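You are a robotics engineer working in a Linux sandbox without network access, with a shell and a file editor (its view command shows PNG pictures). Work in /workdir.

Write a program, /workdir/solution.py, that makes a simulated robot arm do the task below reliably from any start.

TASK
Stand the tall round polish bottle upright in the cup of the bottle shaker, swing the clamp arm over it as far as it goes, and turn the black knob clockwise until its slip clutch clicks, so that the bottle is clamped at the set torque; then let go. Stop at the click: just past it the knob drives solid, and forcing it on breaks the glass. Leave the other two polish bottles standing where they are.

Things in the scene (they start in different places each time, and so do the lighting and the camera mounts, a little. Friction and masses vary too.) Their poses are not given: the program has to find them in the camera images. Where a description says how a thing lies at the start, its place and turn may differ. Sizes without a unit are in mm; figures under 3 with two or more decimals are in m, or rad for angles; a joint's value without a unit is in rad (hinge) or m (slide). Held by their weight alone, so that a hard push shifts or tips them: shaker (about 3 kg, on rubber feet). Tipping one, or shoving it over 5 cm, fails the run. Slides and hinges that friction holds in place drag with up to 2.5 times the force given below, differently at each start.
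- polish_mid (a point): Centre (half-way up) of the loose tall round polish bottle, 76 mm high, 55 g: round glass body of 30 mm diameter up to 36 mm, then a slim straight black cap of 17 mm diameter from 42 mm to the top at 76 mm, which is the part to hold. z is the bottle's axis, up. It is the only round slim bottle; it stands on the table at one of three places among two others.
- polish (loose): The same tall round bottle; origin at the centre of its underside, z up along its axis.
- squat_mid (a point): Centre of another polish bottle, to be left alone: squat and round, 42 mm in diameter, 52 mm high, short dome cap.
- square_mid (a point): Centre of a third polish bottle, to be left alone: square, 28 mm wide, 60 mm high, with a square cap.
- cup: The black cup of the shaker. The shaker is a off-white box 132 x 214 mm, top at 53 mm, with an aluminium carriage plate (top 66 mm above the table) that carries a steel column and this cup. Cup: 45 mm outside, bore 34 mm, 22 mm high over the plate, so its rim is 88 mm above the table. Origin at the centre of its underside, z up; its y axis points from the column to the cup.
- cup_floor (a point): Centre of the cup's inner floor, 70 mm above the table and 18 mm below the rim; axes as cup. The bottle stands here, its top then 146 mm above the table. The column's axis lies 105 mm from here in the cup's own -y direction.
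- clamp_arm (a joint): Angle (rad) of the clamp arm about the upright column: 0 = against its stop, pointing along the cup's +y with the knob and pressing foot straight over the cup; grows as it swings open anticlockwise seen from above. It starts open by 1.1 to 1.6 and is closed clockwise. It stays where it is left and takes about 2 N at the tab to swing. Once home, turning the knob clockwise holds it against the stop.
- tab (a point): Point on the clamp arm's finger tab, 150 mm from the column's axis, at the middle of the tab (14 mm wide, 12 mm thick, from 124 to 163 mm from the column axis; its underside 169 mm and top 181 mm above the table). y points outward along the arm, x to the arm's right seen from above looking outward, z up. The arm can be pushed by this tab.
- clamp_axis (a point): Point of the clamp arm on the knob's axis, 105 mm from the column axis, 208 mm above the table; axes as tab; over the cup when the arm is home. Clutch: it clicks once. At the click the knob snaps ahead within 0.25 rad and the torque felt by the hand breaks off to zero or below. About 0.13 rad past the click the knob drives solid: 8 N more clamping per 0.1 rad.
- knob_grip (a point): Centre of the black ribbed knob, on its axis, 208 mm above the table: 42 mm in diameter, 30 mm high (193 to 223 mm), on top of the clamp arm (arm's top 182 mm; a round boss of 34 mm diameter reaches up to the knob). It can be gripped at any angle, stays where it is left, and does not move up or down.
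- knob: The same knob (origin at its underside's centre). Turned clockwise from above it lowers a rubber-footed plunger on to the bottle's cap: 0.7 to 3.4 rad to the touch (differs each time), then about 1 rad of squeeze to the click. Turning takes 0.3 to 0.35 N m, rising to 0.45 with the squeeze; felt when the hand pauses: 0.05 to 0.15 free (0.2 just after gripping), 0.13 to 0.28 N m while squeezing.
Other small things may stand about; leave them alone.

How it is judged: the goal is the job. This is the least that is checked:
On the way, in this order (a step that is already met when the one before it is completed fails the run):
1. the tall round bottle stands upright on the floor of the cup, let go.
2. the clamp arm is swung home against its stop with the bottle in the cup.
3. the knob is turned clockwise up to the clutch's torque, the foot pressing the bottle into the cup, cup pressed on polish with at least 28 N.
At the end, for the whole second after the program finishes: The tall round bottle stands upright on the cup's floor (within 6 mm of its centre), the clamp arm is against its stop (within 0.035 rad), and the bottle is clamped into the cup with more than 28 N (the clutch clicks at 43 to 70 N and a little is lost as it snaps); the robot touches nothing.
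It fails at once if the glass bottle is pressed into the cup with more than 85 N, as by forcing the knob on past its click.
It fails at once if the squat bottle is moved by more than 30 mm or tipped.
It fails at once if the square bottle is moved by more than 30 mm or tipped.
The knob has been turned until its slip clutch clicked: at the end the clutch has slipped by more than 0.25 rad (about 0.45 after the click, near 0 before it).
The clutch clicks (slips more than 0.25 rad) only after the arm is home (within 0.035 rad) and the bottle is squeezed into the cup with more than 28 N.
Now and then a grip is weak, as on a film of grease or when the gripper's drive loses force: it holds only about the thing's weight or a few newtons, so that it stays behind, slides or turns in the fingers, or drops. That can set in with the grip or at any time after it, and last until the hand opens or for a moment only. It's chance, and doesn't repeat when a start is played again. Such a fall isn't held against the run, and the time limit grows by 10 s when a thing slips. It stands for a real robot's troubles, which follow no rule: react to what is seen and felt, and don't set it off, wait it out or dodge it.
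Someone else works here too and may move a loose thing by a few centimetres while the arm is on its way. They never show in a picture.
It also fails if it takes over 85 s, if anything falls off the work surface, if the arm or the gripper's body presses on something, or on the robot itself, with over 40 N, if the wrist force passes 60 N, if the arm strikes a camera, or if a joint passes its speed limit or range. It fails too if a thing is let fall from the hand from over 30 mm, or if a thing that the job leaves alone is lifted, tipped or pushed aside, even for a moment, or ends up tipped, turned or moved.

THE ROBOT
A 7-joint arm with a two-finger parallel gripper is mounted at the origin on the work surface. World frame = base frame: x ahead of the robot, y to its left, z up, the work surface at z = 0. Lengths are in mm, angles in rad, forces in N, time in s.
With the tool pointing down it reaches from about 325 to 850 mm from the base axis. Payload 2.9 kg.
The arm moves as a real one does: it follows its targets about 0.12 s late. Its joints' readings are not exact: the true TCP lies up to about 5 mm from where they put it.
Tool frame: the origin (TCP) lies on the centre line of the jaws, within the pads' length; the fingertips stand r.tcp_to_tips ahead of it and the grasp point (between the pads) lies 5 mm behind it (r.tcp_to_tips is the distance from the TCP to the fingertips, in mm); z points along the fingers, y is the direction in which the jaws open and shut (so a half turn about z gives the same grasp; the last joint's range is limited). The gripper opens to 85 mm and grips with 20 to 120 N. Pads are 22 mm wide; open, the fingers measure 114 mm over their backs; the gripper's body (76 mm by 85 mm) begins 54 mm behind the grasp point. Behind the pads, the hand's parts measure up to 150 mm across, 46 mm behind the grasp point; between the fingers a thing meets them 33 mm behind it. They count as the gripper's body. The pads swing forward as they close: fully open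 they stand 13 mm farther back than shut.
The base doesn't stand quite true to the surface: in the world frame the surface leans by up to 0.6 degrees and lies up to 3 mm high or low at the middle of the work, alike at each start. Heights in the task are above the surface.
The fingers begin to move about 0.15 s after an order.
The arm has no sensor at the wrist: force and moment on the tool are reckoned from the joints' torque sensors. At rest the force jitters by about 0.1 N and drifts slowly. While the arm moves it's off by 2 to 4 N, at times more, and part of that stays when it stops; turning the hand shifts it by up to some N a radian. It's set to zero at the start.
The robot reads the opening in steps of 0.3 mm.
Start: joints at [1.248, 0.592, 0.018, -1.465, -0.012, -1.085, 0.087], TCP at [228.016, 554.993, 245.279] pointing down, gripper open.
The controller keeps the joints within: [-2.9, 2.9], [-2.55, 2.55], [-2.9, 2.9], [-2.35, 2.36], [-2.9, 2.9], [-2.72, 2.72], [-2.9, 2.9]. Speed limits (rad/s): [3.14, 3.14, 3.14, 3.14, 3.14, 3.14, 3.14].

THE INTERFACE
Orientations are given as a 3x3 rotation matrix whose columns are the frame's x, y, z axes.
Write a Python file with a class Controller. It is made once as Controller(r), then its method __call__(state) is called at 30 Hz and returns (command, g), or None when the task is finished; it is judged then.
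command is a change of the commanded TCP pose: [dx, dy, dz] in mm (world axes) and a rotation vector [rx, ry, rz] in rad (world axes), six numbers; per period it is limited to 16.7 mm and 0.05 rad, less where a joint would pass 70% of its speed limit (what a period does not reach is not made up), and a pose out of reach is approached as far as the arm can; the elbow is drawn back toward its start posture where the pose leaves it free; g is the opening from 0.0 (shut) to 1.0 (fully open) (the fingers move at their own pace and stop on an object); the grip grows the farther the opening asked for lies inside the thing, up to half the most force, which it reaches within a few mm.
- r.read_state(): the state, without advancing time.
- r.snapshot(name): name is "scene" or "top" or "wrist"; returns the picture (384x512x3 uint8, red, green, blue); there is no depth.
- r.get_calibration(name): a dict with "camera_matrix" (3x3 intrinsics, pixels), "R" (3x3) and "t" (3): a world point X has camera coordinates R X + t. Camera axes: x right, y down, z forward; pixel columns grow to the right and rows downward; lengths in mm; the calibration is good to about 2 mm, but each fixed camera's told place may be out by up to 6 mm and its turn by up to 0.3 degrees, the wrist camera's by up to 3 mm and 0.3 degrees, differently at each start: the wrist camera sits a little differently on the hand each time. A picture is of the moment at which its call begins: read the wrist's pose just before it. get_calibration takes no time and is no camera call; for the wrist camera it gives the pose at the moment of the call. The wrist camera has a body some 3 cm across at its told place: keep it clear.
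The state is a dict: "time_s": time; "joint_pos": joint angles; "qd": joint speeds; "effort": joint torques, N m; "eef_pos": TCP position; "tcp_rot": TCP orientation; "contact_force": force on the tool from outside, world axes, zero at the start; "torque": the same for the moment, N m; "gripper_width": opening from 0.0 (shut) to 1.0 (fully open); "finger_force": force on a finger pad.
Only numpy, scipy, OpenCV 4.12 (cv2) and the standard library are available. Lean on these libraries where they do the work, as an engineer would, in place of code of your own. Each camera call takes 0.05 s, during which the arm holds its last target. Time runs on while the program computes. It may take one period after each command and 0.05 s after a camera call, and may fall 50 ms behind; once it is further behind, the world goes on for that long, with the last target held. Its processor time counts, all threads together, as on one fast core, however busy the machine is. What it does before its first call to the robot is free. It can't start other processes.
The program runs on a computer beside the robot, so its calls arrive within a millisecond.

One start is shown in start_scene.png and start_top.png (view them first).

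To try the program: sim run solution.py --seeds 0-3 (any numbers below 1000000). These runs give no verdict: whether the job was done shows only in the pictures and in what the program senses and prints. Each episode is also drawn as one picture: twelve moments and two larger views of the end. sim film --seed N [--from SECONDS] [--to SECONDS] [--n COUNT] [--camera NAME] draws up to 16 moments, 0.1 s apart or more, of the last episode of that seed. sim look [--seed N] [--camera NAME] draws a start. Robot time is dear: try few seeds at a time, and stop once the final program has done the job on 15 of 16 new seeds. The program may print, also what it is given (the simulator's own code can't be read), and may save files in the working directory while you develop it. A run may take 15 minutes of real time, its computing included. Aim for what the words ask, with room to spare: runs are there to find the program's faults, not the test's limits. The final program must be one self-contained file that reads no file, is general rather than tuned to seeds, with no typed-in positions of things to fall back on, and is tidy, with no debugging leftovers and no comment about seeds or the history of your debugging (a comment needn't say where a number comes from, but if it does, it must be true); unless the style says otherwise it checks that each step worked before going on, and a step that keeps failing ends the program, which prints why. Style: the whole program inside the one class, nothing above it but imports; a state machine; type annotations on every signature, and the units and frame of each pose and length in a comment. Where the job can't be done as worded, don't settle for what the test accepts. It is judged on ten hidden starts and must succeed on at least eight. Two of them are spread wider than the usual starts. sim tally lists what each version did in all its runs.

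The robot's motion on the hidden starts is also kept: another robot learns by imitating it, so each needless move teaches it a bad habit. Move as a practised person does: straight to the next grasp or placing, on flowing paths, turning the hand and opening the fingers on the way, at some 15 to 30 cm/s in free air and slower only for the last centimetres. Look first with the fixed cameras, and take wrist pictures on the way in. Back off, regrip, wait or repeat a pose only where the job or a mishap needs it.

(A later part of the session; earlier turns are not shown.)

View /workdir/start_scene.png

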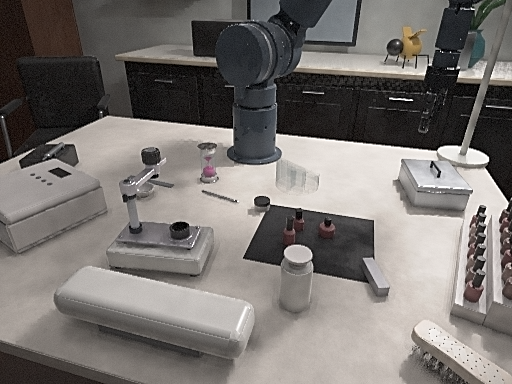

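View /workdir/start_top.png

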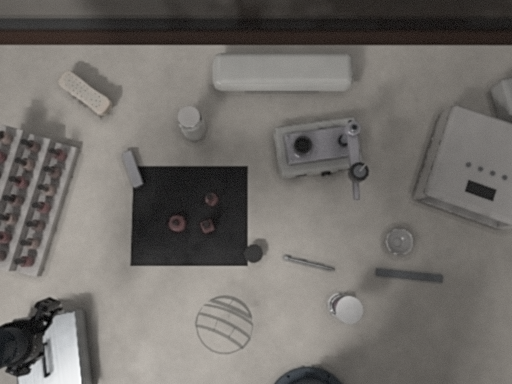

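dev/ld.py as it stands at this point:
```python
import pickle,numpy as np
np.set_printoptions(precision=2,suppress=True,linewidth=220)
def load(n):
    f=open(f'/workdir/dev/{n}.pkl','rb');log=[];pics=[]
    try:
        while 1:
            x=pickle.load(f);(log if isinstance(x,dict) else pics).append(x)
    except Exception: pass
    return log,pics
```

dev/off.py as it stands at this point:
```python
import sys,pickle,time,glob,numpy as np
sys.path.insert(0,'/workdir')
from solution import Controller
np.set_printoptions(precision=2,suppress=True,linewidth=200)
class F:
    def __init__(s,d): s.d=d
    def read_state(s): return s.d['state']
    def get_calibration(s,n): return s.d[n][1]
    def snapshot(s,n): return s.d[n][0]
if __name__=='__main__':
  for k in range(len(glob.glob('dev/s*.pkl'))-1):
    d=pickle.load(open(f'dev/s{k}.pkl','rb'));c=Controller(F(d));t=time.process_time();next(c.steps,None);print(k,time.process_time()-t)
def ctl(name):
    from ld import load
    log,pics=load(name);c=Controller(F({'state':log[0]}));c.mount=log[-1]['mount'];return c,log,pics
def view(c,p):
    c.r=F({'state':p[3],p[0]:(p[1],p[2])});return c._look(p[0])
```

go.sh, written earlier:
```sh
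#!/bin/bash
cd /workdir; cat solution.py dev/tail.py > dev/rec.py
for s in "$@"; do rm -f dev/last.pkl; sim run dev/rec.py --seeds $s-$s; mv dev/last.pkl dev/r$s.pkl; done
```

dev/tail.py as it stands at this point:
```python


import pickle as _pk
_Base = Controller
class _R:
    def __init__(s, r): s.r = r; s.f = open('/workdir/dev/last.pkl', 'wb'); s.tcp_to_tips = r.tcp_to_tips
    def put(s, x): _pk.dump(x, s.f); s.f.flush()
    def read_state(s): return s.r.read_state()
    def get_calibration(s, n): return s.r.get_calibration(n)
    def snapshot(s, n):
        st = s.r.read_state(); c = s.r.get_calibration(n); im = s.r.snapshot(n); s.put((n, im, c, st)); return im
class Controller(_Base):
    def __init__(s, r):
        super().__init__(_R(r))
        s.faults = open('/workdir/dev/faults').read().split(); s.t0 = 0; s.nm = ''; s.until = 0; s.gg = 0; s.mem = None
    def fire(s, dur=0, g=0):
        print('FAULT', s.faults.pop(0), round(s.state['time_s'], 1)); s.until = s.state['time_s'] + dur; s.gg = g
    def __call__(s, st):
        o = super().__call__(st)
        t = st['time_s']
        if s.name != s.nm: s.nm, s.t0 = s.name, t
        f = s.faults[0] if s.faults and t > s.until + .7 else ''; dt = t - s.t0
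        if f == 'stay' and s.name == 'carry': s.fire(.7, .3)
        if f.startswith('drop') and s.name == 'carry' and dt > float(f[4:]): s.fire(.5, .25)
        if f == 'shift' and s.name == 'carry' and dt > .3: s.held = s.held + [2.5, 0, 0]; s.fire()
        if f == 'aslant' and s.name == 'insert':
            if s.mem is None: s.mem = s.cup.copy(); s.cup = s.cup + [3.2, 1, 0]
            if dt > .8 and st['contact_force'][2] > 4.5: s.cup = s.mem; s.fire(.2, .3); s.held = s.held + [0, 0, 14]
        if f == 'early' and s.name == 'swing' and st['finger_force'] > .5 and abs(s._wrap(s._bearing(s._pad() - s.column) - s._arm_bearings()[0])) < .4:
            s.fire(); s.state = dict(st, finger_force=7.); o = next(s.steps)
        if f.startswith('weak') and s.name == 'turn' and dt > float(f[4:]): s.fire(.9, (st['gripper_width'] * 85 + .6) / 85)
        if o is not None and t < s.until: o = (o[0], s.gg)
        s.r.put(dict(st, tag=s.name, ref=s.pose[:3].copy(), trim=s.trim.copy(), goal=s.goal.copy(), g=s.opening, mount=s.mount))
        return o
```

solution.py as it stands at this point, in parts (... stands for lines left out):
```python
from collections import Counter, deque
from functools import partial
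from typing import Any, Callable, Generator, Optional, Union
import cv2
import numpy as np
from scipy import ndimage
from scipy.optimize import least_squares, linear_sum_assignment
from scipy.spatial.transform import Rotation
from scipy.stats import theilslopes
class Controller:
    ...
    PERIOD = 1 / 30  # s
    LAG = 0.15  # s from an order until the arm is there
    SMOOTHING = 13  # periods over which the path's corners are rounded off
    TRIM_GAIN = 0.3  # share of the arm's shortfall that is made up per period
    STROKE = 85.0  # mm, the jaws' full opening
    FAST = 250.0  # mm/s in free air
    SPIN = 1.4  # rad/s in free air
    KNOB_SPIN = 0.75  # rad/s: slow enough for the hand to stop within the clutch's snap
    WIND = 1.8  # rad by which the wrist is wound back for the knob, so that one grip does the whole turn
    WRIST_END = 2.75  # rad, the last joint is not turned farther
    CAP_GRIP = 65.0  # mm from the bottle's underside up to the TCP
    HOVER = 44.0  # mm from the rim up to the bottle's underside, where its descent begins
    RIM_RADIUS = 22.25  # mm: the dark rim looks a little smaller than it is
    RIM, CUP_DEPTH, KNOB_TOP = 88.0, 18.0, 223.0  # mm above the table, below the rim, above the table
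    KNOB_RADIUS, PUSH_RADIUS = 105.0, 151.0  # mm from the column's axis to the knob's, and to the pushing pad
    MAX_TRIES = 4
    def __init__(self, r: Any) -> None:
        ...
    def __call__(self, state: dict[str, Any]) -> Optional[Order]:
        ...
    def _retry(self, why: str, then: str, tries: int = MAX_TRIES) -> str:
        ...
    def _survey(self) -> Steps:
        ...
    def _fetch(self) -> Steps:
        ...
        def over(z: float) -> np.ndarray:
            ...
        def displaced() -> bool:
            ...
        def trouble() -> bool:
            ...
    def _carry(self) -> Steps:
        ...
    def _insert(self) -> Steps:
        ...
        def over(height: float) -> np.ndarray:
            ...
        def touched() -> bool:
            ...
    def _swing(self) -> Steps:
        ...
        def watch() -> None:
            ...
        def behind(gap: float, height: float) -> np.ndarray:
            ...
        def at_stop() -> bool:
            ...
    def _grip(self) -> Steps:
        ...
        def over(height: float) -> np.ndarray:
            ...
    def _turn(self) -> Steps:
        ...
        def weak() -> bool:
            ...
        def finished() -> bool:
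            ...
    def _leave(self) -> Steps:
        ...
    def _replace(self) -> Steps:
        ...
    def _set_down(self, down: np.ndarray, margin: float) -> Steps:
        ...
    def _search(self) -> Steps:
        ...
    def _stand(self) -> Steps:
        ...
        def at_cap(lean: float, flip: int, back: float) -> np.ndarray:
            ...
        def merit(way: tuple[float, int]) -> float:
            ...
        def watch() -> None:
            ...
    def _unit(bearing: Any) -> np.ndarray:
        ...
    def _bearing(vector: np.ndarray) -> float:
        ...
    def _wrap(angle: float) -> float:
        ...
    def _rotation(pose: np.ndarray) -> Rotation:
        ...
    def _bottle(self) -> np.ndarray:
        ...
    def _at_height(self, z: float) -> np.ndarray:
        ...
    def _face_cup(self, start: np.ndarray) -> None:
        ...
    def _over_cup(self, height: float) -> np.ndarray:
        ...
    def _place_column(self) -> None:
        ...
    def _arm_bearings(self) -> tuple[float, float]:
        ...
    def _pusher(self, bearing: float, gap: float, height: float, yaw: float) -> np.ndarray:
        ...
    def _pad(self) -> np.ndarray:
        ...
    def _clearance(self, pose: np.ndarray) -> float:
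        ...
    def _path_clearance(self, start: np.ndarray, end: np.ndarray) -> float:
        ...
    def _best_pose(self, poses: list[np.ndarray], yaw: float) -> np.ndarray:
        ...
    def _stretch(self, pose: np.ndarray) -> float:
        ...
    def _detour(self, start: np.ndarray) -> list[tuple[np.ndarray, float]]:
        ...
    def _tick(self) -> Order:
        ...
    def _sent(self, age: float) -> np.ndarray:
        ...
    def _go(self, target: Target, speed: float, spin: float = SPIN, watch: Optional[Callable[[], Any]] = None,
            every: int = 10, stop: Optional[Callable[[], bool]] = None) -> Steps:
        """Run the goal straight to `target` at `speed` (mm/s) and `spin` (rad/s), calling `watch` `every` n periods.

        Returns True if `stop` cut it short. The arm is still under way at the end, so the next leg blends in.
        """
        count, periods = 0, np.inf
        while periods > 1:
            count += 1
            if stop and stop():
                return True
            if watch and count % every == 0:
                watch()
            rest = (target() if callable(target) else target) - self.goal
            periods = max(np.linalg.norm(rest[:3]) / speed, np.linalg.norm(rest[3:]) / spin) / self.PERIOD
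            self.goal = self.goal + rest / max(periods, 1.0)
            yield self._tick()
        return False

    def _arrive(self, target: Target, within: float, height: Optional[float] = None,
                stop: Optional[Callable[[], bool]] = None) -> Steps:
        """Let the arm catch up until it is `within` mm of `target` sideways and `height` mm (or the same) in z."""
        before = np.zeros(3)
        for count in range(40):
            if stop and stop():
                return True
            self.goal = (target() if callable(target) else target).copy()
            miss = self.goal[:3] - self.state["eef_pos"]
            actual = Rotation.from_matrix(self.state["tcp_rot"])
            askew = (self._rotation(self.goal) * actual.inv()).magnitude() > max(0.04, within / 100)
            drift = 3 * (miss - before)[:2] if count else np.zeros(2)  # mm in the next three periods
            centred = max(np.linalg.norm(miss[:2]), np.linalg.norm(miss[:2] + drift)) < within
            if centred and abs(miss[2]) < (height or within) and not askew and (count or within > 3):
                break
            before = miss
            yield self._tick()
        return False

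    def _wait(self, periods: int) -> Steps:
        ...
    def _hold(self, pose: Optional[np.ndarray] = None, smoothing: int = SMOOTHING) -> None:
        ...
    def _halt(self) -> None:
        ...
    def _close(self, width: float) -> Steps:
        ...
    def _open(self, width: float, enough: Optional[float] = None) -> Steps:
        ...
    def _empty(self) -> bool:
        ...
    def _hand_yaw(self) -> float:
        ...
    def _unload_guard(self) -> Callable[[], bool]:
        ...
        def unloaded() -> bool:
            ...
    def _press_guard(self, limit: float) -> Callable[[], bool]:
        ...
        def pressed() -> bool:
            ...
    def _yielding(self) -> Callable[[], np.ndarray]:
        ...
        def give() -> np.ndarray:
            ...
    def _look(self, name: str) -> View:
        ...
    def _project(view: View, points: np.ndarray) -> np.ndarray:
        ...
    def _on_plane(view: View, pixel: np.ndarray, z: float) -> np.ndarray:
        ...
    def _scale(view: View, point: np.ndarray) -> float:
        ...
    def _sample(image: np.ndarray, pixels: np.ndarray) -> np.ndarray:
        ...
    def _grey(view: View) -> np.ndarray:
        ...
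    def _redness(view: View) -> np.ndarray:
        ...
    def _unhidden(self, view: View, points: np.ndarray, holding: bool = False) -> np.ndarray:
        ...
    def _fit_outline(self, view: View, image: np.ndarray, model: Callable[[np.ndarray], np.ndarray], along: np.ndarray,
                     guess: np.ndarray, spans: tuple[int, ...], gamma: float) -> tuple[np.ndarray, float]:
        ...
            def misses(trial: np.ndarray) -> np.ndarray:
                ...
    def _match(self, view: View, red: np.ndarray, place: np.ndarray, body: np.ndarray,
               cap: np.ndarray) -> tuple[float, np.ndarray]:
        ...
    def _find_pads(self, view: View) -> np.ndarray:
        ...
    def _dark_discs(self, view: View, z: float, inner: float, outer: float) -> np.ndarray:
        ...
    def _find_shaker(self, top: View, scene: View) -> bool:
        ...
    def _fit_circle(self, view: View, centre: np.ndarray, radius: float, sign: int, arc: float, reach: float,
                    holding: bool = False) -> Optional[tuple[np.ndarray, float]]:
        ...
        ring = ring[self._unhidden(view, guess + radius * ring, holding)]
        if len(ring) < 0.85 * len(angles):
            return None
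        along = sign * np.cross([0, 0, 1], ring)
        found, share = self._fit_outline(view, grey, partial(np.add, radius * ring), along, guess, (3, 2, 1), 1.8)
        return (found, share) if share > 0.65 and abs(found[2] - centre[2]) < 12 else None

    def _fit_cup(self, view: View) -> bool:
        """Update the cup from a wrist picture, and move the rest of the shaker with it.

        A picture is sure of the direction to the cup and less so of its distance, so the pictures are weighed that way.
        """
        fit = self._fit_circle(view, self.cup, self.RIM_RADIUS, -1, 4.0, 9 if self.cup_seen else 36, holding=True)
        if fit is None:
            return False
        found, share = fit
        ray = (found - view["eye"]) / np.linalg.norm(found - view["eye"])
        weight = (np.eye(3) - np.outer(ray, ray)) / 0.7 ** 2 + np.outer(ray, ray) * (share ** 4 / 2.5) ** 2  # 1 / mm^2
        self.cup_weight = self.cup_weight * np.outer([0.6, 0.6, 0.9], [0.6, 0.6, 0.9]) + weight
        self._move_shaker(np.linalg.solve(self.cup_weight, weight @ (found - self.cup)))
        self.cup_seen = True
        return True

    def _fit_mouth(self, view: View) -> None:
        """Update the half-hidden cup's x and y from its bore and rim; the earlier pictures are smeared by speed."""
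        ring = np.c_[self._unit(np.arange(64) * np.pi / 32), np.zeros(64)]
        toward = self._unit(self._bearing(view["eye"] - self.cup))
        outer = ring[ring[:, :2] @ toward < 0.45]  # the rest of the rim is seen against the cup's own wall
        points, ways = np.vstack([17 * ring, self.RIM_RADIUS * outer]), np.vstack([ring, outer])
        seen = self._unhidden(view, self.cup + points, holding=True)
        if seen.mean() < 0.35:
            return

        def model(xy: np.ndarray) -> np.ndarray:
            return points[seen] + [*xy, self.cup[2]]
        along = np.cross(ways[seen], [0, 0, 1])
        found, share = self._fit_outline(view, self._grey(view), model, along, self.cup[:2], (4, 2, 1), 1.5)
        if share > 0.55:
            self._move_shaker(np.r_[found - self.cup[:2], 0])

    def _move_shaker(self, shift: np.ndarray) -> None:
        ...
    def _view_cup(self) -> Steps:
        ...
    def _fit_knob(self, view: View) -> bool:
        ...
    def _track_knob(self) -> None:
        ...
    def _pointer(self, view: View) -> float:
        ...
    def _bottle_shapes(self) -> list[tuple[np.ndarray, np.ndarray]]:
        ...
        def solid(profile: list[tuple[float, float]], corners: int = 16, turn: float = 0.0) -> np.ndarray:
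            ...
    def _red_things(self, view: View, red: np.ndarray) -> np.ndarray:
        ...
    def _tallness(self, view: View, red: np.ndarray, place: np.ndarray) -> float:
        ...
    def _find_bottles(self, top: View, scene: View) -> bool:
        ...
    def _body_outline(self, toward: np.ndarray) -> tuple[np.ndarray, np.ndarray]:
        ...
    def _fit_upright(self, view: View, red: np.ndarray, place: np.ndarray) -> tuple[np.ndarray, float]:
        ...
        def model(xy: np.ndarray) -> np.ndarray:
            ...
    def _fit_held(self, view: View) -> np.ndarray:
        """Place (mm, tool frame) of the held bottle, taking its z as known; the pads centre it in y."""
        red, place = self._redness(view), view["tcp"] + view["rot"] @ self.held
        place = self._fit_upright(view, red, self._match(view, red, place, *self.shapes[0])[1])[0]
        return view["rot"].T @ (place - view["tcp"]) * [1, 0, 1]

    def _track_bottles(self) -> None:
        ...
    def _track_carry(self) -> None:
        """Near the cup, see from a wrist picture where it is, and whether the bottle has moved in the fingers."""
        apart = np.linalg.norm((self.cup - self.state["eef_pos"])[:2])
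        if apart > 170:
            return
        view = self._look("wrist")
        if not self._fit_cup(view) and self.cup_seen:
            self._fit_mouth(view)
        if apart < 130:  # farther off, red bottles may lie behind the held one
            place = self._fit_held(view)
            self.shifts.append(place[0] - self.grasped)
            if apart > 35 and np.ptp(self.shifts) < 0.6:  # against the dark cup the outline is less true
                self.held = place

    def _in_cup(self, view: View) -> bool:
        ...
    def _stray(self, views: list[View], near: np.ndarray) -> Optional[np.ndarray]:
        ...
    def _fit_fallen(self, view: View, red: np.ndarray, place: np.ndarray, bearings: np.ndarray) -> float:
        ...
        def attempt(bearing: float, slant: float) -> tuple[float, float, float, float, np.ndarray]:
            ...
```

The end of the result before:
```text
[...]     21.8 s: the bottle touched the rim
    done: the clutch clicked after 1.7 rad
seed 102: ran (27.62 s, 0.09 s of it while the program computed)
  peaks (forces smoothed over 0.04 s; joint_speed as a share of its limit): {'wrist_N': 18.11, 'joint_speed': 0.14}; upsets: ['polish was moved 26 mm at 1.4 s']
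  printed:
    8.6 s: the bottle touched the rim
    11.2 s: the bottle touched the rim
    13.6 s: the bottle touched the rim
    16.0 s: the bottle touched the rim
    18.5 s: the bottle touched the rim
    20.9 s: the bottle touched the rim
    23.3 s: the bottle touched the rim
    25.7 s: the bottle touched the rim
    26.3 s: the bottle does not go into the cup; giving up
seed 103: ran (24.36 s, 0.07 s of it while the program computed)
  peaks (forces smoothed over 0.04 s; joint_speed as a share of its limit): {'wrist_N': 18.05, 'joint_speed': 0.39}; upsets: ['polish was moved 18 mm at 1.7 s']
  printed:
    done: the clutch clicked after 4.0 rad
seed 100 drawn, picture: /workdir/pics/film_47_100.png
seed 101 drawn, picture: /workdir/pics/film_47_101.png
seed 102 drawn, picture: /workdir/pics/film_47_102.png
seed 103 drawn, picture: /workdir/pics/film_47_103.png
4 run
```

```bash
cd /workdir && sed -i 's/mount=s.mount))/mount=s.mount, cup=s.cup.copy(), held=s.held.copy(), shifts=list(s.shifts)))/' dev/tail.py && echo > dev/faults && dev/go.sh 101 102 > dev/o.txt; cat dev/o.txt | cut -c1-150; cat > dev/tt.py <<'E'
import sys;from ld import *
np.set_printoptions(precision=1)
for n in sys.argv[1:]:
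    log,_=load('r'+n);print(n,'mount',log[-1]['mount']);last=None
    for a,l in zip(log,log[1:]):
        if l['tag'] in('carry','insert') and (abs(l['cup']-a['cup']).max()>0 or l['shifts']!=a['shifts']) and l['time_s']<12: print(f"   {l['time_s']:.1f} cup",l['cup'],'held',l['held'],np.array(l['shifts']))
    L=[l for l in log if l['tag']=='insert']
    for i in range(8,len(L)-1):
        if L[i]['goal'][2]>L[i-1]['goal'][2]+.01 and L[i-1]['goal'][2]<L[i-2]['goal'][2] or i==len(L)-2:
            l=L[i];u=l['eef_pos']+l['tcp_rot']@l['held']-l['cup'];print(f"{l['time_s']:.1f} under",u,'tool',(l['tcp_rot'].T@u)[:2],'F',l['contact_force']-L[i-8]['contact_force'],'ff',round(l['finger_force']),'yaw',l['goal'][3].round(2),'cup',l['cup'],np.array(l['shifts']))
E
python3 dev/tt.py 101 102
```

```text
seed 101: ran (27.42 s, 0.09 s of it while the program computed)
  peaks (forces smoothed over 0.04 s; joint_speed as a share of its limit): {'wrist_N': 23.72, 'joint_speed': 0.47}
  printed:
    7.9 s: the bottle touched the rim
    10.7 s: the bottle touched the rim
    done: the clutch clicked after 1.7 rad
seed 101 drawn, picture: /workdir/pics/film_48_101.png
1 run
seed 102: ran (17.12 s, 0.09 s of it while the program computed)
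  peaks (forces smoothed over 0.04 s; joint_speed as a share of its limit): {'wrist_N': 18.11, 'joint_speed': 0.4}; upsets: ['polish was moved 26 mm a
  printed:
    15.3 s: the knob was not seen over the cup; trying again
    15.4 s: the knob was not seen over the cup; trying again
    15.6 s: the knob was not seen over the cup; trying again
    15.7 s: the knob was not seen over the cup; giving up
seed 102 drawn, picture: /workdir/pics/film_49_102.png
1 run
101 mount [-1.6 -1.  -1. ]
   3.6 cup [622.5 -25.   88. ] held [ 1.3 -0.  61.3] [0. 0.]
   5.6 cup [623.4 -24.5  89.5] held [ 1.3 -0.  61.3] [0. 0.]
   5.8 cup [623.4 -25.3  89.3] held [ 1.4 -0.  61.3] [0.  0.1]
   6.1 cup [623.4 -26.1  88.9] held [ 1.3 -0.  61.3] [0.1 0. ]
   6.2 cup [623.7 -26.8  88.9] held [ 1.3 -0.  61.3] [0.  0.1]
   6.6 cup [623.9 -26.6  88.9] held [ 1.3 -0.  61.3] [ 0.1 -1. ]
   8.7 cup [623.9 -26.7  88.9] held [ 1.3 -0.  61.3] [-1.  -0.6]
   9.0 cup [623.9 -26.8  88.9] held [ 1.3 -0.  61.3] [-0.6 -1.1]
   11.5 cup [623.8 -26.7  88.9] held [ 1.3 -0.  61.3] [-1.1 -1. ]
   11.8 cup [623.9 -26.6  88.9] held [ 1.3 -0.  61.3] [-1.  -0.9]
7.9 under [-0.1 -0.1 -1.9] tool [-0.1  0.1] F [-0.5  1.   5.1] ff 59 yaw 0.2 cup [623.9 -26.6  88.9] [ 0.1 -1. ]
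10.7 under [ 1.9  1.8 -1.6] tool [ 2.2 -1.4] F [-2.2  1.9  6.8] ff 60 yaw 0.2 cup [623.9 -26.8  88.9] [-0.6 -1.1]
14.6 under [ -1.4   1.3 -19.5] tool [-1.2 -1.6] F [-1.7 -1.3 14.9] ff 61 yaw 0.2 cup [623.9 -26.6  88.9] [-1.  -0.9]
14.8 under [ -0.9   2.9 -20.4] tool [-0.3 -3. ] F [ 1.4  7.2 -1.7] ff 0 yaw 0.2 cup [623.9 -26.6  88.9] [-1.  -0.9]
102 mount [ 0.7 -1.7  2.8]
   3.5 cup [677.5 -47.5  88. ] held [ 0.5 -0.  62.5] [0. 0.]
   5.6 cup [674.4 -55.   88.1] held [ 0.5 -0.  62.5] [0. 0.]
   5.8 cup [674.5 -54.7  88.1] held [ 0.4 -0.  62.5] [ 0.  -0.1]
   6.1 cup [674.7 -54.5  88.1] held [ 0.3  0.  62.5] [-0.1 -0.2]
   6.2 cup [675.6 -51.6  89.7] held [ 0.5 -0.  62.5] [-0.2 -0.1]
   6.4 cup [676.1 -54.   89.7] held [ 0.5 -0.  62.5] [-0.1 -0.1]
   6.7 cup [676.1 -54.   89.7] held [ 0.5 -0.  62.5] [-0.1 -1.8]
9.0 under [  0.2  -0.  -18.8] tool [0.2 0.1] F [-2.5  0.3  9.2] ff 59 yaw 0.36 cup [676.1 -54.   89.7] [-0.1 -1.8]
9.2 under [  0.6   0.2 -19.6] tool [ 0.7 -0. ] F [ 3.7  0.2 -1. ] ff 0 yaw 0.36 cup [676.1 -54.   89.7] [-0.1 -1.8]
```

```bash
cd /workdir && cat > dev/h9.py <<'E'
from off import *
import cv2
o=[]
def show(c,p,ce,circs,W):
    v=view(c,p);m=c._project(v,ce);K=400/W;im=cv2.getRectSubPix(p[1][:,:,::-1].copy(),(W,W),tuple(m));im=cv2.resize(im,(400,400),interpolation=cv2.INTER_CUBIC)
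    for x,r,col in circs:
        for q in c._project(v,x+np.c_[r*c._unit(np.arange(24)*np.pi/12),np.zeros(24)]): cv2.circle(im,tuple(((q-m+W/2)*K).astype(int)),1,col,-1)
    o.append(im)
for n in sys.argv[1:]:
    c,log,pics=ctl('r'+n);I=[l for l in log if l['tag']=='insert'];t1=I[0]['time_s']
    P=[p for p in pics if p[3]['time_s']<t1+.4][-4:]+[p for p in pics if p[3]['time_s']>I[-1]['time_s']][:1]
    for p in P:
        l=[l for l in log if l['time_s']>p[3]['time_s']][0];b=p[3]['eef_pos']+p[3]['tcp_rot']@l['held']
        show(c,p,l['cup'],[(l['cup'],22.25,(0,255,0)),(l['cup'],17,(0,255,0)),(b,15,(0,255,255))],80)
    G=[l for l in log if l['tag']=='grip'];P=[p for p in pics if p[3]['time_s']<=G[-1]['time_s']+.1][-5:]
    for p in P: k=np.r_[l['cup'][:2],224];show(c,p,k,[(k,13,(0,255,0))],150)
cv2.imwrite('dev/m.png',np.vstack([np.hstack(o[i:i+5]) for i in range(0,len(o),5)]))
E
python3 dev/h9.py 101 102
```

View /workdir/dev/m.png

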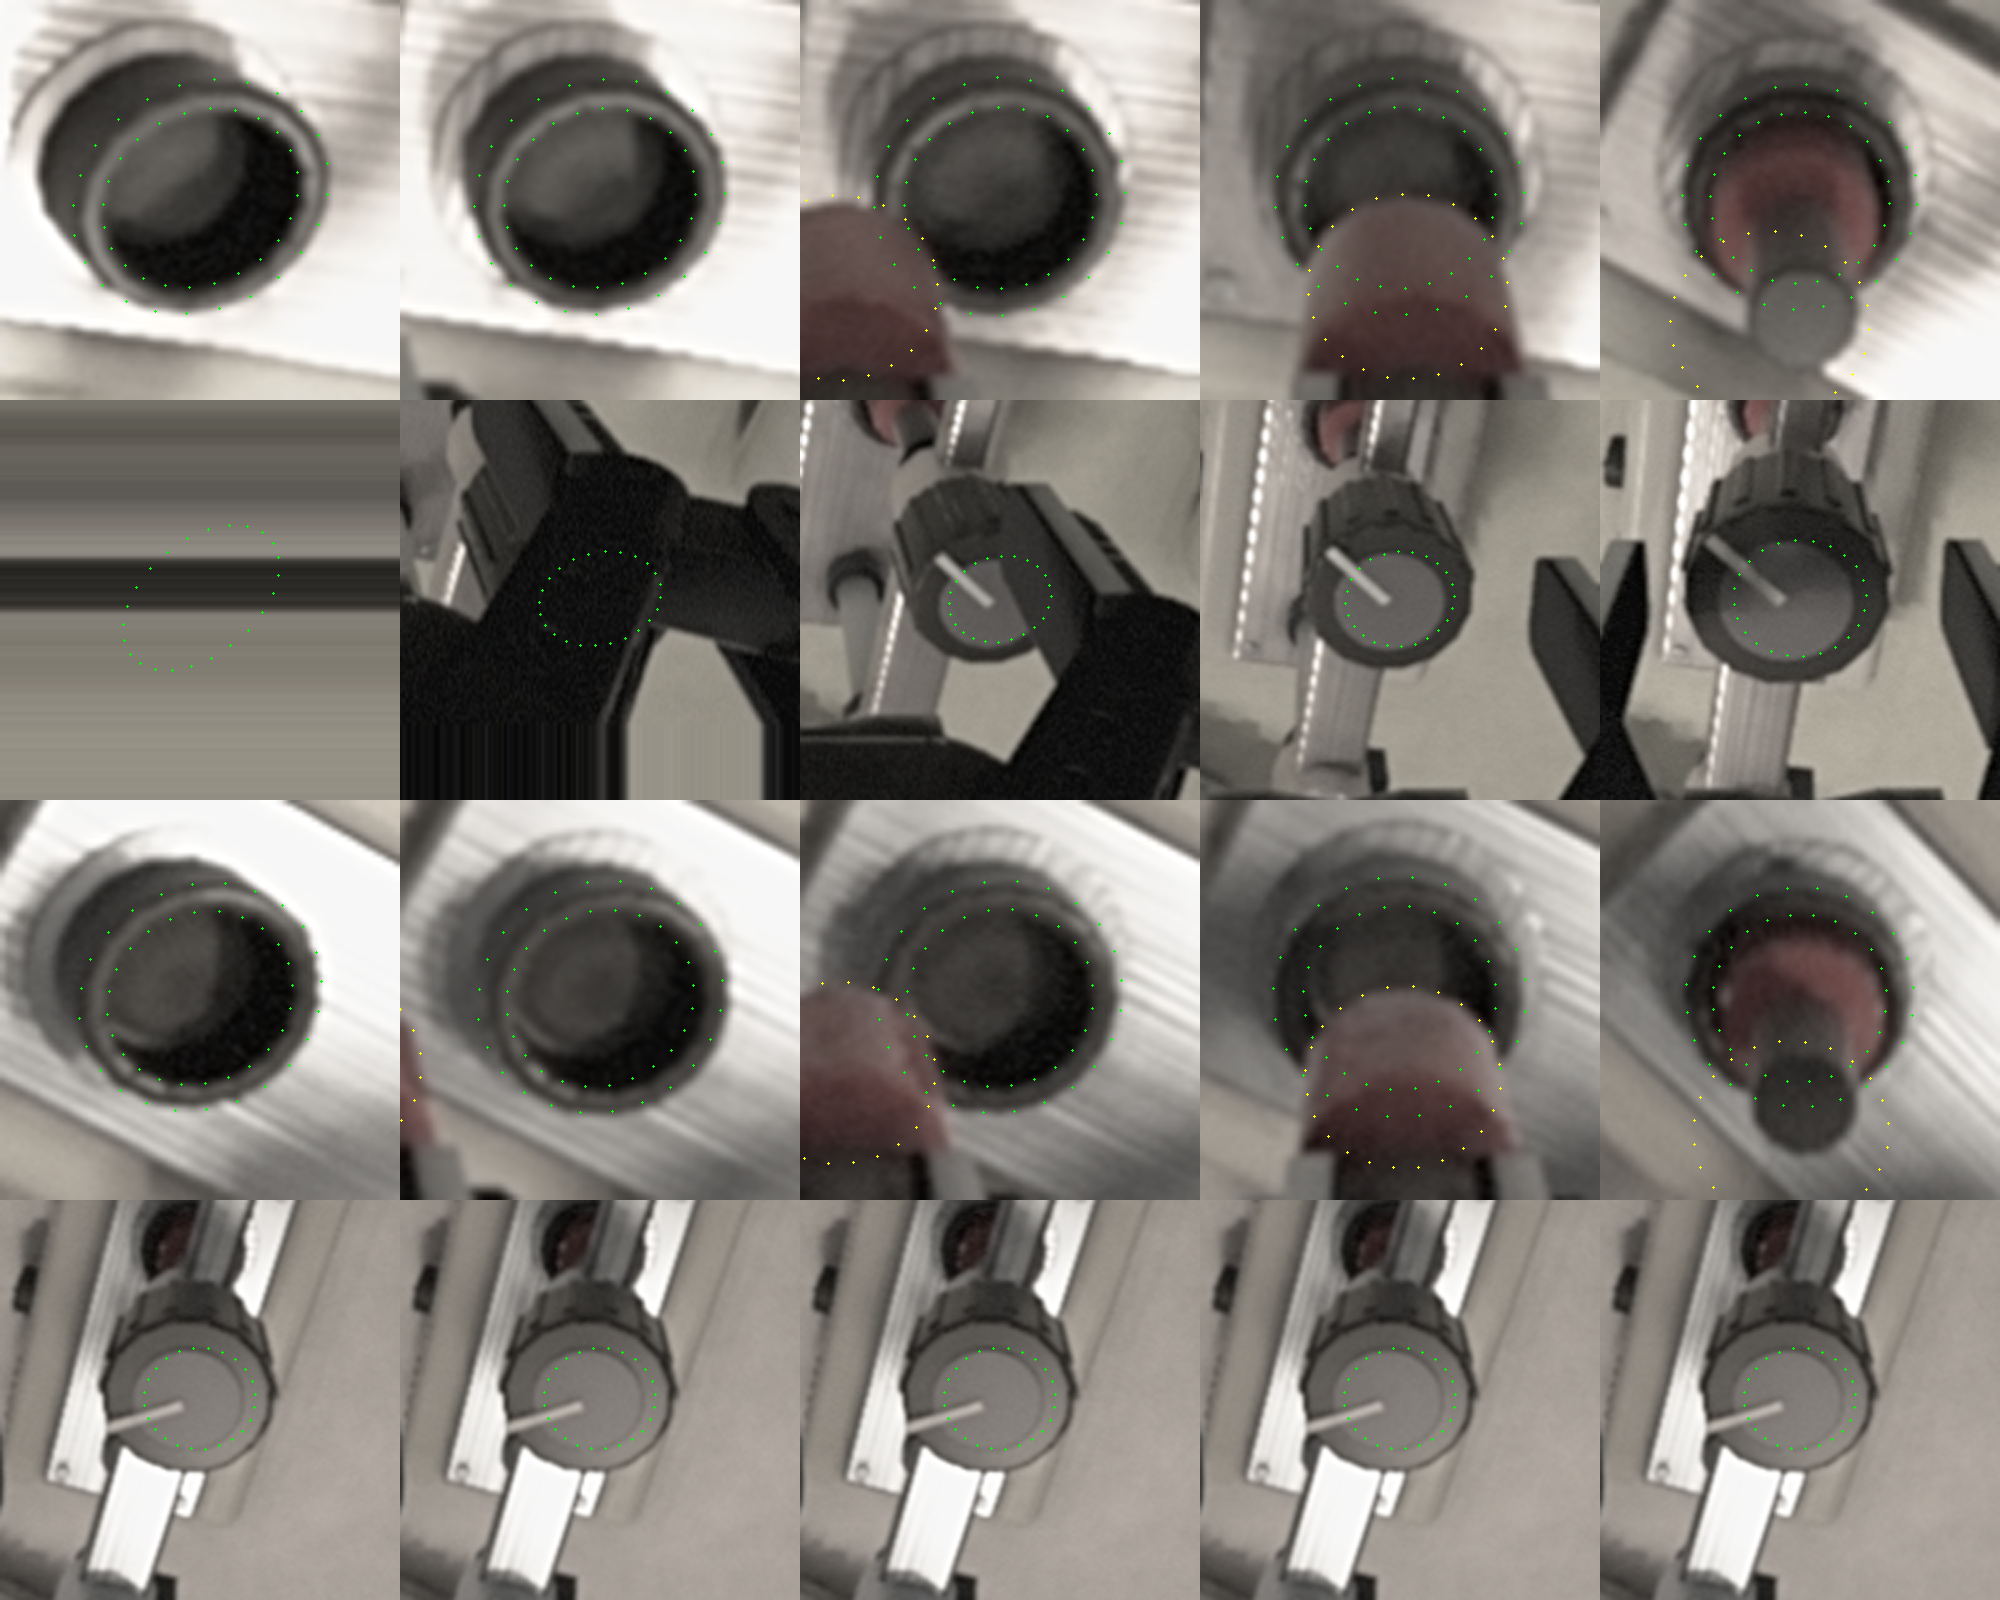

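```bash
cd /workdir && cp dev/r102.pkl dev/r102k.pkl && cp dev/r101.pkl dev/r101k.pkl && cat >> dev/tail.py <<'E'
    def _open(s, width, enough=None):
        if enough == 28 and 'probe' in s.faults:
            yield from s._go(s._at_height(s.goal[2] + 6), 15); yield from s._wait(15)
            s.name = 'probe'; c = s.goal.copy(); s.trim_gain = .15
            for k in range(4):
                d = s._unit(s.carry_yaw + [0, np.pi, np.pi / 2, -np.pi / 2][k]); f0 = s.state['contact_force'][:2]
                yield from s._go(c + np.r_[6 * d, 0, 0, 0], 4, stop=lambda: (f0 - s.state['contact_force'][:2]) @ d > 4.5)
                yield from s._wait(3); s._hold(c); yield from s._wait(14)
            s.name = 'end'; yield None
        yield from super()._open(width, enough)
E
echo probe > dev/faults; dev/go.sh 101 102 100 10 13 > dev/o.txt; grep -v "1 run\|drawn\|printed" dev/o.txt | cut -c1-100; python3 dev/tt.py 101 102 100 10 13 | grep -v "^   "
cat > dev/pp.py <<'E'
import sys,cv2;from ld import *
o=[]
for n in sys.argv[1:]:
    L=[l for l in load('r'+n)[0] if l['tag']=='probe'];im=np.full((800,400,3),255,np.uint8)
    if L:
      U=np.array([l['tcp_rot'].T@(l['eef_pos']+l['tcp_rot']@l['held']-l['cup']) for l in L]);F=np.array([l['tcp_rot'].T@(l['contact_force']-L[0]['contact_force']) for l in L])
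      for a in (0,1):
        for k in range(-6,7): cv2.line(im,(200+30*k,400*a),(200+30*k,400*a+399),(220,220,220) if k else (0,0,0))
        cv2.line(im,(0,400*a+200),(400,400*a+200),(0,0,0))
        for u,f in zip(U,F): cv2.circle(im,(int(200+30*u[a]),int(400*a+200-15*f[a])),2,(255,0,0) if abs(u[1-a]-np.median(U[:,1-a]))<1 else (0,160,255),-1)
      cv2.putText(im,f"{n} z{L[0]['held'][2]:.0f}",(5,20),0,.6,0)
    o.append(im)
cv2.imwrite('dev/m.png',np.hstack(o))
E
python3 dev/pp.py 101 102 100 10 13
```

View /workdir/dev/m.png

```text
seed 101: ran (22.42 s, 0.1 s of it while the program computed)
  peaks (forces smoothed over 0.04 s; joint_speed as a share of its limit): {'wrist_N': 29.16, 'join
    8.0 s: the bottle touched the rim
    10.7 s: the bottle touched the rim
seed 102: ran (15.99 s, 0.23 s of it while the program computed)
  peaks (forces smoothed over 0.04 s; joint_speed as a share of its limit): {'wrist_N': 16.08, 'join
seed 100: ran (16.09 s, 0.24 s of it while the program computed)
  peaks (forces smoothed over 0.04 s; joint_speed as a share of its limit): {'wrist_N': 16.34, 'join
seed 10: ran (15.37 s, 0.13 s of it while the program computed)
  peaks (forces smoothed over 0.04 s; joint_speed as a share of its limit): {'wrist_N': 23.55, 'join
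seed 13: ran (19.29 s, 0.06 s of it while the program computed)
  peaks (forces smoothed over 0.04 s; joint_speed as a share of its limit): {'wrist_N': 15.96, 'join
    4.2 s: the bottle slipped out; trying again
101 mount [-1.6 -1.  -1. ]
8.0 under [-0.1 -0.1 -1.8] tool [-0.1  0.1] F [-0.6  0.9  5.5] ff 59 yaw 0.2 cup [623.9 -26.6  88.8] [ 0.  -1.3]
10.7 under [ 1.9  1.8 -1.6] tool [ 2.2 -1.4] F [-1.8  1.7  7.4] ff 60 yaw 0.2 cup [623.9 -26.7  88.8] [-0.8 -1.2]
14.6 under [ -1.4   1.5 -19.4] tool [-1.1 -1.7] F [-1.8 -0.3 13.6] ff 61 yaw 0.2 cup [623.9 -26.6  88.8] [-0.7 -1. ]
15.4 under [ -0.9   1.4 -19.6] tool [-0.6 -1.6] F [-0.1 -0.6 -1. ] ff 62 yaw 0.2 cup [623.9 -26.6  88.8] [-0.7 -1. ]
102 mount [ 0.7 -1.7  2.8]
9.0 under [  0.3  -0.  -17.7] tool [0.3 0.1] F [-2.   0.8  6.4] ff 59 yaw 0.36 cup [675.1 -54.   88.5] [ 0.1 -2.5]
9.8 under [-2.7 -0.  -7.3] tool [-2.5 -0.9] F [ 4.  -0.1 -1.9] ff 58 yaw 0.36 cup [675.1 -54.   88.5] [ 0.1 -2.5]
100 mount [-2.3 -1.6 -0.2]
9.0 under [  0.1   0.  -17.6] tool [0.1 0. ] F [-1.6  3.  13.2] ff 60 yaw 0.22 cup [633.5 -94.3  87.7] [ 0.3 -1.4]
9.9 under [-2.9 -0.1 -6.8] tool [-2.9 -0.5] F [ 1.9 -0.5 -2.2] ff 58 yaw 0.22 cup [633.5 -94.3  87.7] [ 0.3 -1.4]
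10 mount [-2.3 -3.1  1.4]
8.6 under [  0.2  -0.  -15.2] tool [0.1 0.2] F [-3.3  1.6  8.4] ff 59 yaw 0.84 cup [607.8 -62.7  88.1] [-0.2 -1.8]
9.4 under [ -1.4   0.2 -13. ] tool [-0.8 -1.1] F [  5.5  -2.7 -26.6] ff 58 yaw 0.84 cup [607.8 -62.7  88.1] [-0.2 -1.8]
13 mount [-0.5  0.2 -1.2]
11.9 under [ -0.2   0.7 -18.5] tool [ 0.2 -0.7] F [-0.2 -0.3  8.8] ff 60 yaw 0.38 cup [669.9 -77.7  89.2] [ 0.  -0.6]
12.7 under [ -2.    1.6 -14.2] tool [-1.1 -2.3] F [ 3.5 -1.8 -7.3] ff 59 yaw 0.38 cup [669.9 -77.7  89.2] [ 0.  -0.6]
```

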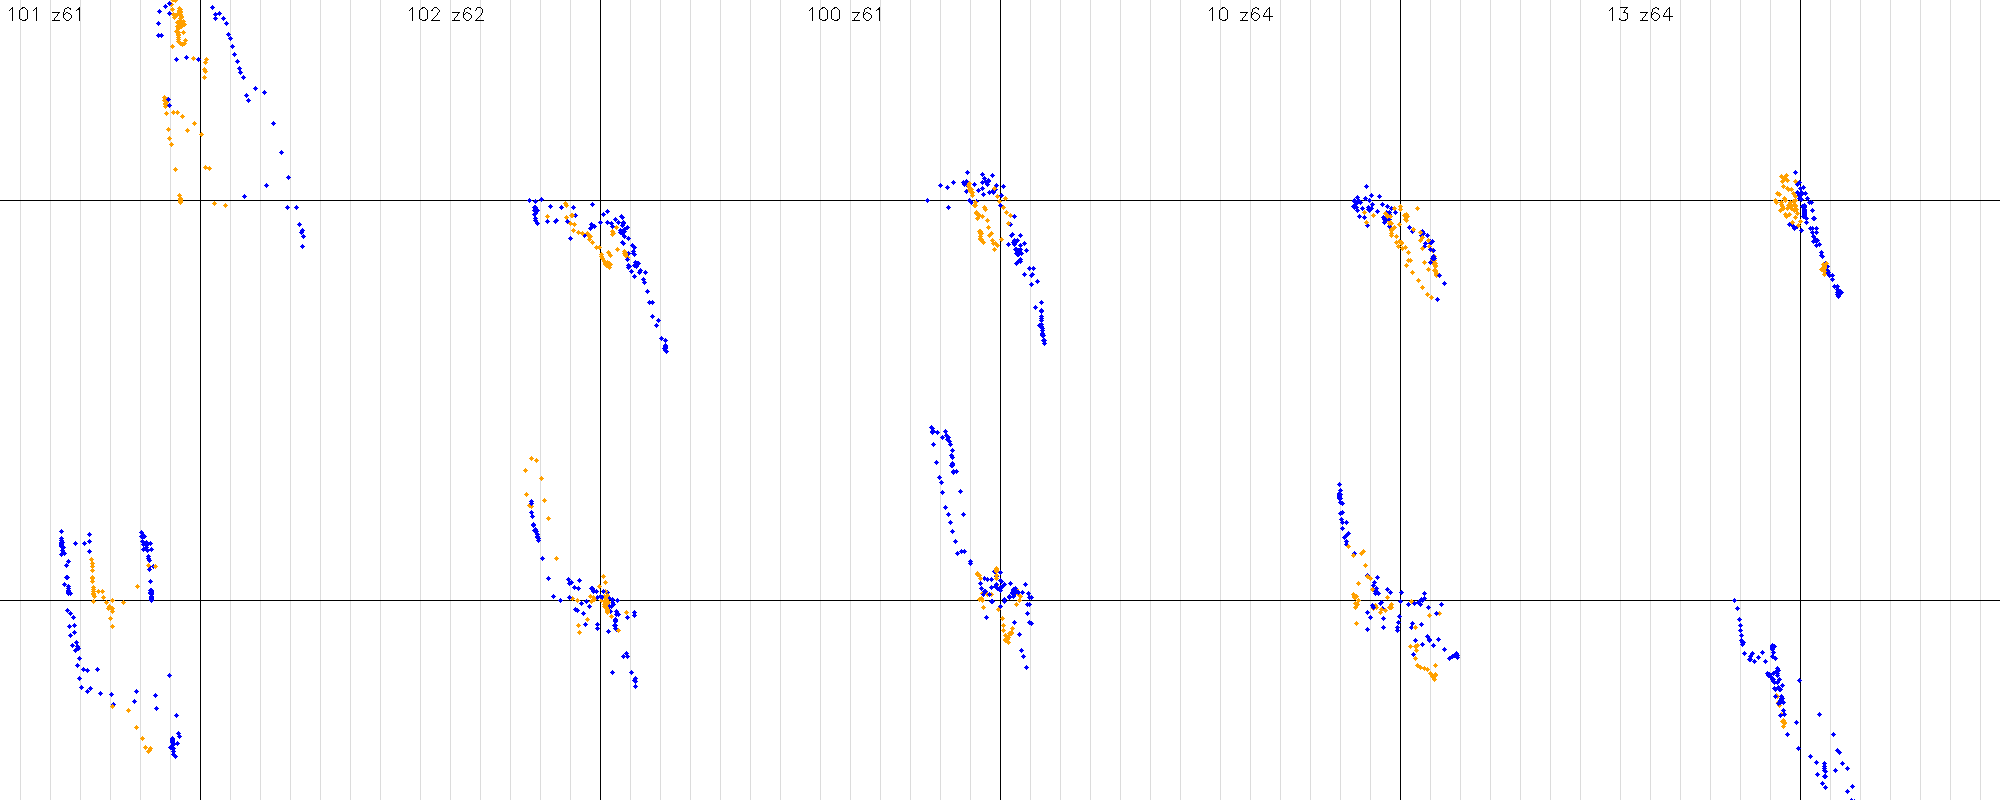

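```bash
cd /workdir && python3 - <<'E'
s=open('solution.py').read()
def rep(a,b):
    global s
    assert s.count(a)==1,(s.count(a),a);s=s.replace(a,b)
rep('''        return view["rot"].T @ (place - view["tcp"]) * [1, 0, 1]
''','''        bias = 1.7  # mm toward the camera, measured by feeling for the cup's walls with the held bottle
        return view["rot"].T @ (place - view["tcp"]) * [1, 0, 1] + [bias, 0, 0]
''')
rep('''        if not self._fit_cup(view) and self.cup_seen:
            self._fit_mouth(view)
''','''        if self.cup_seen and apart < 65:
            self._fit_mouth(view)
        else:
            self._fit_cup(view)
''')
rep('def _fit_cup(self, view: View) -> bool:','def _fit_cup(self, view: View) -> None:')
rep('''            return False
        found, share = fit''','''            return
        found, share = fit''')
rep('''        self.cup_seen = True
        return True
''','''        self.cup_seen = True
''')
rep('if share > 0.55:','if share > 0.4:')
open('solution.py','w').write(s)
E
cat > dev/h10.py <<'E'
from off import *
import io,contextlib
np.set_printoptions(precision=1)
for n in '4 5 6 8 9 10 11 12 13 14 15 100 101k 102k 102'.split():
    c,log,pics=ctl('r'+n);I=[l for l in log if l['tag']=='insert'];C=[l for l in log if l['tag']=='carry' and l['time_s']<I[0]['time_s']];t0=C[-1]['time_s']-2.2
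    ref=np.r_[I[min(20,len(I)-1)]['goal'][:2]+I[0]['tcp_rot'][:2,0]*1,88];c.cup=ref+[5,-4,0];c.knob=ref*1;c.column=ref[:2];c.held=np.r_[2,0,63.];o=[]
    for p in pics:
        if t0<p[3]['time_s']<I[0]['time_s']+.5 and p[0]=='wrist':
            c.r=F({'state':p[3],'wrist':(p[1],p[2])});c.state=p[3];c._track_carry();o.append(f"{np.linalg.norm((ref-p[3]['eef_pos'])[:2]):.0f}:{c.cup-ref}")
    print(n,*o)
    G=[l for l in log if l['tag'] in('grip','turn')];o=[]
    for p in pics:
        if G and G[0]['time_s']<p[3]['time_s']<G[-1]['time_s']+.1:
            v=view(c,p);k=np.r_[ref[:2],223];a=c._fit_circle(v,k,13.,1,2*np.pi,24);b=c._fit_circle(v,k,20.3,-1,3.6,24)
            if a or b: o.append(f"[{(a[0]-k) if a else ''} {a[1] if a else 0:.2f} | {(b[0]-k) if b else ''} {b[1] if b else 0:.2f}]")
    for x in o[:5]: print('      ',x)
E
python3 dev/h10.py
```

```text
4 307:[ 5. -4.  0.] 148:[-0.33  0.22 -0.24] 108:[-0.04  0.49  0.14] 58:[-0.17  0.06  0.14] 26:[-0.09 -0.14  0.14] 2:[0.21 0.04 0.14]
       [[-0.57 -2.16  1.59] 0.92 | [ 0.42 -2.89 -1.52] 0.85]
       [[-0.8  -1.93  1.6 ] 0.98 | [-0.95 -1.16  0.53] 0.94]
       [[-1.08 -1.63  2.06] 0.90 | [-1.01 -1.09  0.61] 0.85]
       [[-0.46 -1.65  2.19] 0.83 |  0.00]
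       [[-1.35 -0.86  1.9 ] 0.85 |  0.00]
5 269:[ 5. -4.  0.] 146:[-0.59 -0.83 -0.26] 106:[-0.57 -0.04  0.14] 57:[-0.26  0.25  0.14] 26:[0.13 0.61 0.14]
       [[-2.48  0.27  3.02] 0.94 | [ 0.47 -2.84 -3.33] 0.81]
       [[-2.25  0.21  2.43] 1.00 | [-1.99  0.03  0.29] 0.83]
       [[-2.35  0.41  2.56] 0.96 | [-2.2   0.51  0.85] 0.85]
       [[-2.42  0.46  2.8 ] 0.92 |  0.00]
       [[-4.11  2.33 -1.22] 0.94 |  0.00]
6 168:[ 5. -4.  0.] 126:[-1.35 -0.94 -0.36] 84:[-1.24 -0.6  -0.13] 53:[-0.96 -0.71 -0.13] 29:[-1.03 -0.71 -0.13]
       [[-3.07 -1.33  2.47] 0.96 |  0.00]
       [[-2.86 -1.56  1.67] 0.94 | [-3.07 -0.82  0.55] 0.90]
       [[-3.06 -1.24  2.1 ] 0.92 | [-2.76 -1.34 -0.21] 0.88]
       [[-3.25 -0.87  2.69] 0.81 |  0.00]
       [[-5.1  -0.61 -1.07] 0.98 |  0.00]
8 244:[ 5. -4.  0.] 166:[ 5. -4.  0.] 126:[-2.54 -4.1   0.17] 85:[-2.53 -3.56  0.52] 54:[-2.8  -3.33  0.52] 30:[-2.59 -3.17  0.52]
       [[-4.64 -3.59  1.93] 0.98 | [-3.83 -3.85 -1.  ] 0.79]
       [[-5.57 -2.96  2.09] 0.96 | [-5.32 -2.9  -0.07] 0.90]
       [[-4.61 -2.86  2.44] 0.88 |  0.00]
       [[-5.54 -1.28  2.52] 0.85 |  0.00]
       [[-5.38 -1.48  2.82] 0.94 | [-4.19 -2.26  1.15] 0.69]
9 194:[ 5. -4.  0.] 158:[-0.78 -1.08 -0.11] 119:[-0.43 -0.31  0.46] 77:[-0.11 -0.3   0.6 ] 45:[0.07 0.1  0.6 ] 22:[ 0.51 -0.01  0.6 ]
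       [[-2.  -0.3  1.7] 0.98 | [-2.06 -0.09  0.24] 0.83]
       [[-2.82 -0.29  1.06] 0.96 | [-2.81 -0.11 -0.4 ] 0.83]
       [[-3.05 -0.15  2.03] 0.94 |  0.00]
       [[-3.32 -0.78  1.1 ] 0.98 |  0.00]
       [[-3.19 -0.67  1.46] 0.96 | [-2.37 -0.32  0.18] 0.85]
10 311:[ 5. -4.  0.] 150:[-0.1  -1.42 -0.71] 109:[-0.22 -0.81 -0.35] 60:[-0.09 -0.68 -0.35] 29:[ 0.03 -0.28 -0.35] 3:[ 0.32  0.38 -0.35]
11 137:[ 5. -4.  0.] 96:[ 2.08 -3.08 -0.02] 54:[ 1.52 -2.12 -0.02] 24:[ 1.32 -1.27 -0.02] 6:[ 0.06  0.09 -0.02]
       [[ 0.3  -2.55  2.38] 0.69 |  0.00]
       [[-0.9  -1.42  2.45] 0.81 | [-0.42 -1.94 -0.83] 0.88]
       [[-2.43  0.07  1.62] 0.79 | [-2.13  0.01 -1.11] 0.81]
       [[-1.73  0.2   3.37] 0.81 |  0.00]
       [[-5.69 -1.4  -3.53] 0.98 |  0.00]
12 172:[ 5. -4.  0.] 132:[-1.97  0.68 -1.29] 90:[-2.02  0.21 -1.76] 54:[-0.92  0.45 -1.76] 25:[ 0.15 -0.18 -1.76] 5:[ 4.96 -0.77 -1.76]
       [[-1.44 -1.49  0.45] 0.94 |  0.00]
       [[-1.2  -2.05 -1.57] 0.96 | [-1.59 -0.45 -1.28] 0.88]
       [[-1.46 -2.21 -2.26] 0.96 | [-1.23 -1.68 -2.78] 0.75]
       [[-1.19 -1.95 -1.53] 0.94 |  0.00]
       [[ 0.14 -6.2   2.01] 0.96 |  0.00]
13 150:[-2.38 -1.65  0.27] 110:[-2.19 -1.27  0.58] 62:[-1.76 -0.97  0.58] 29:[-1.2  -0.85  0.58] 3:[-1.1  -0.45  0.58]
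14 93:[ 5. -4.  0.] 93:[ 5. -4.  0.] 93:[ 5. -4.  0.] 91:[ 5. -4.  0.] 80:[ 5. -4.  0.] 65:[ 5. -4.  0.] 51:[ 5. -4.  0.] 36:[ 5. -4.  0.] 20:[ 5. -4.  0.] 10:[ 5. -4.  0.] 2:[ 5. -4.  0.]
       [[-2.55 -2.98 -1.28] 0.98 | [-3.69 -0.66  0.49] 0.79]
       [[-3.53 -1.56  1.13] 0.96 | [-4.12  0.12  1.44] 0.71]
       [[-3.87 -1.29  1.77] 0.94 |  0.00]
       [[-3.15 -1.2   2.47] 0.96 |  0.00]
       [[-3.51 -1.03  2.45] 0.98 |  0.00]
15 319:[ 5. -4.  0.] 159:[-0.25 -0.26 -0.26] 119:[-0.22 -0.04 -0.24] 60:[ 2.11 -2.13 -0.24] 30:[ 2.11 -2.13 -0.24] 3:[ 0.75  1.97 -0.24]
       [[ 0.91 -3.71 -3.11] 0.67 | [-0.76  1.64  1.96] 0.69]
       [[-1.26 -1.34 -1.93] 0.94 | [-1.27  0.83 -0.1 ] 0.81]
       [[-2.13 -0.77 -2.62] 0.92 | [-2.12  1.42 -1.36] 0.81]
       [[-1.66  0.29  0.62] 0.90 |  0.00]
       [[-1.87  1.12  2.2 ] 0.94 |  0.00]
100 271:[ 5. -4.  0.] 150:[ 5. -4.  0.] 111:[ 5. -4.  0.] 55:[ 5. -4.  0.] 23:[ 5. -4.  0.] 6:[ 5. -4.  0.]
101k 162:[-0.2   1.99  1.35] 121:[-0.17  1.38  1.27] 61:[0.01 0.61 1.27] 30:[0.28 0.05 1.27] 2:[0.42 0.09 1.27]
       [[-2.06 -0.87  1.61] 0.96 | [-1.6  -1.12 -0.93] 0.81]
       [[-2.36 -0.51  2.  ] 0.90 | [-2.2  -0.2   0.26] 0.92]
       [[-2.11 -0.42  2.27] 0.94 |  0.00]
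       [[-5.61  1.21 -0.28] 0.96 |  0.00]
       [[-5.74  1.69  0.19] 0.96 | [-2.84  2.27  1.4 ] 0.81]
102k 167:[ 5. -4.  0.] 128:[-2.12 -0.93 -0.15] 87:[-1.92 -0.75 -0.17] 54:[-1.68 -0.59 -0.17] 30:[-1.06 -0.82 -0.17] 3:[-0.25 -0.17 -0.17]
       [ 0.00 | [-2.06 -2.32 -2.12] 0.77]
       [ 0.00 | [-3.47  1.67  3.28] 0.75]
       [ 0.00 | [-3.38  1.82  3.53] 0.77]
       [[-3.04 -4.94 -7.38] 0.88 | [-3.4   2.02  3.84] 0.81]
       [ 0.00 | [-3.38  1.86  3.69] 0.75]
102 167:[ 5. -4.  0.] 128:[ 0.01 -0.25  0.13] 86:[ 0.21 -0.1   0.16] 54:[ 0.57 -0.09  0.16] 30:[ 1.03 -0.23  0.16] 3:[2.01 0.34 0.16]
```

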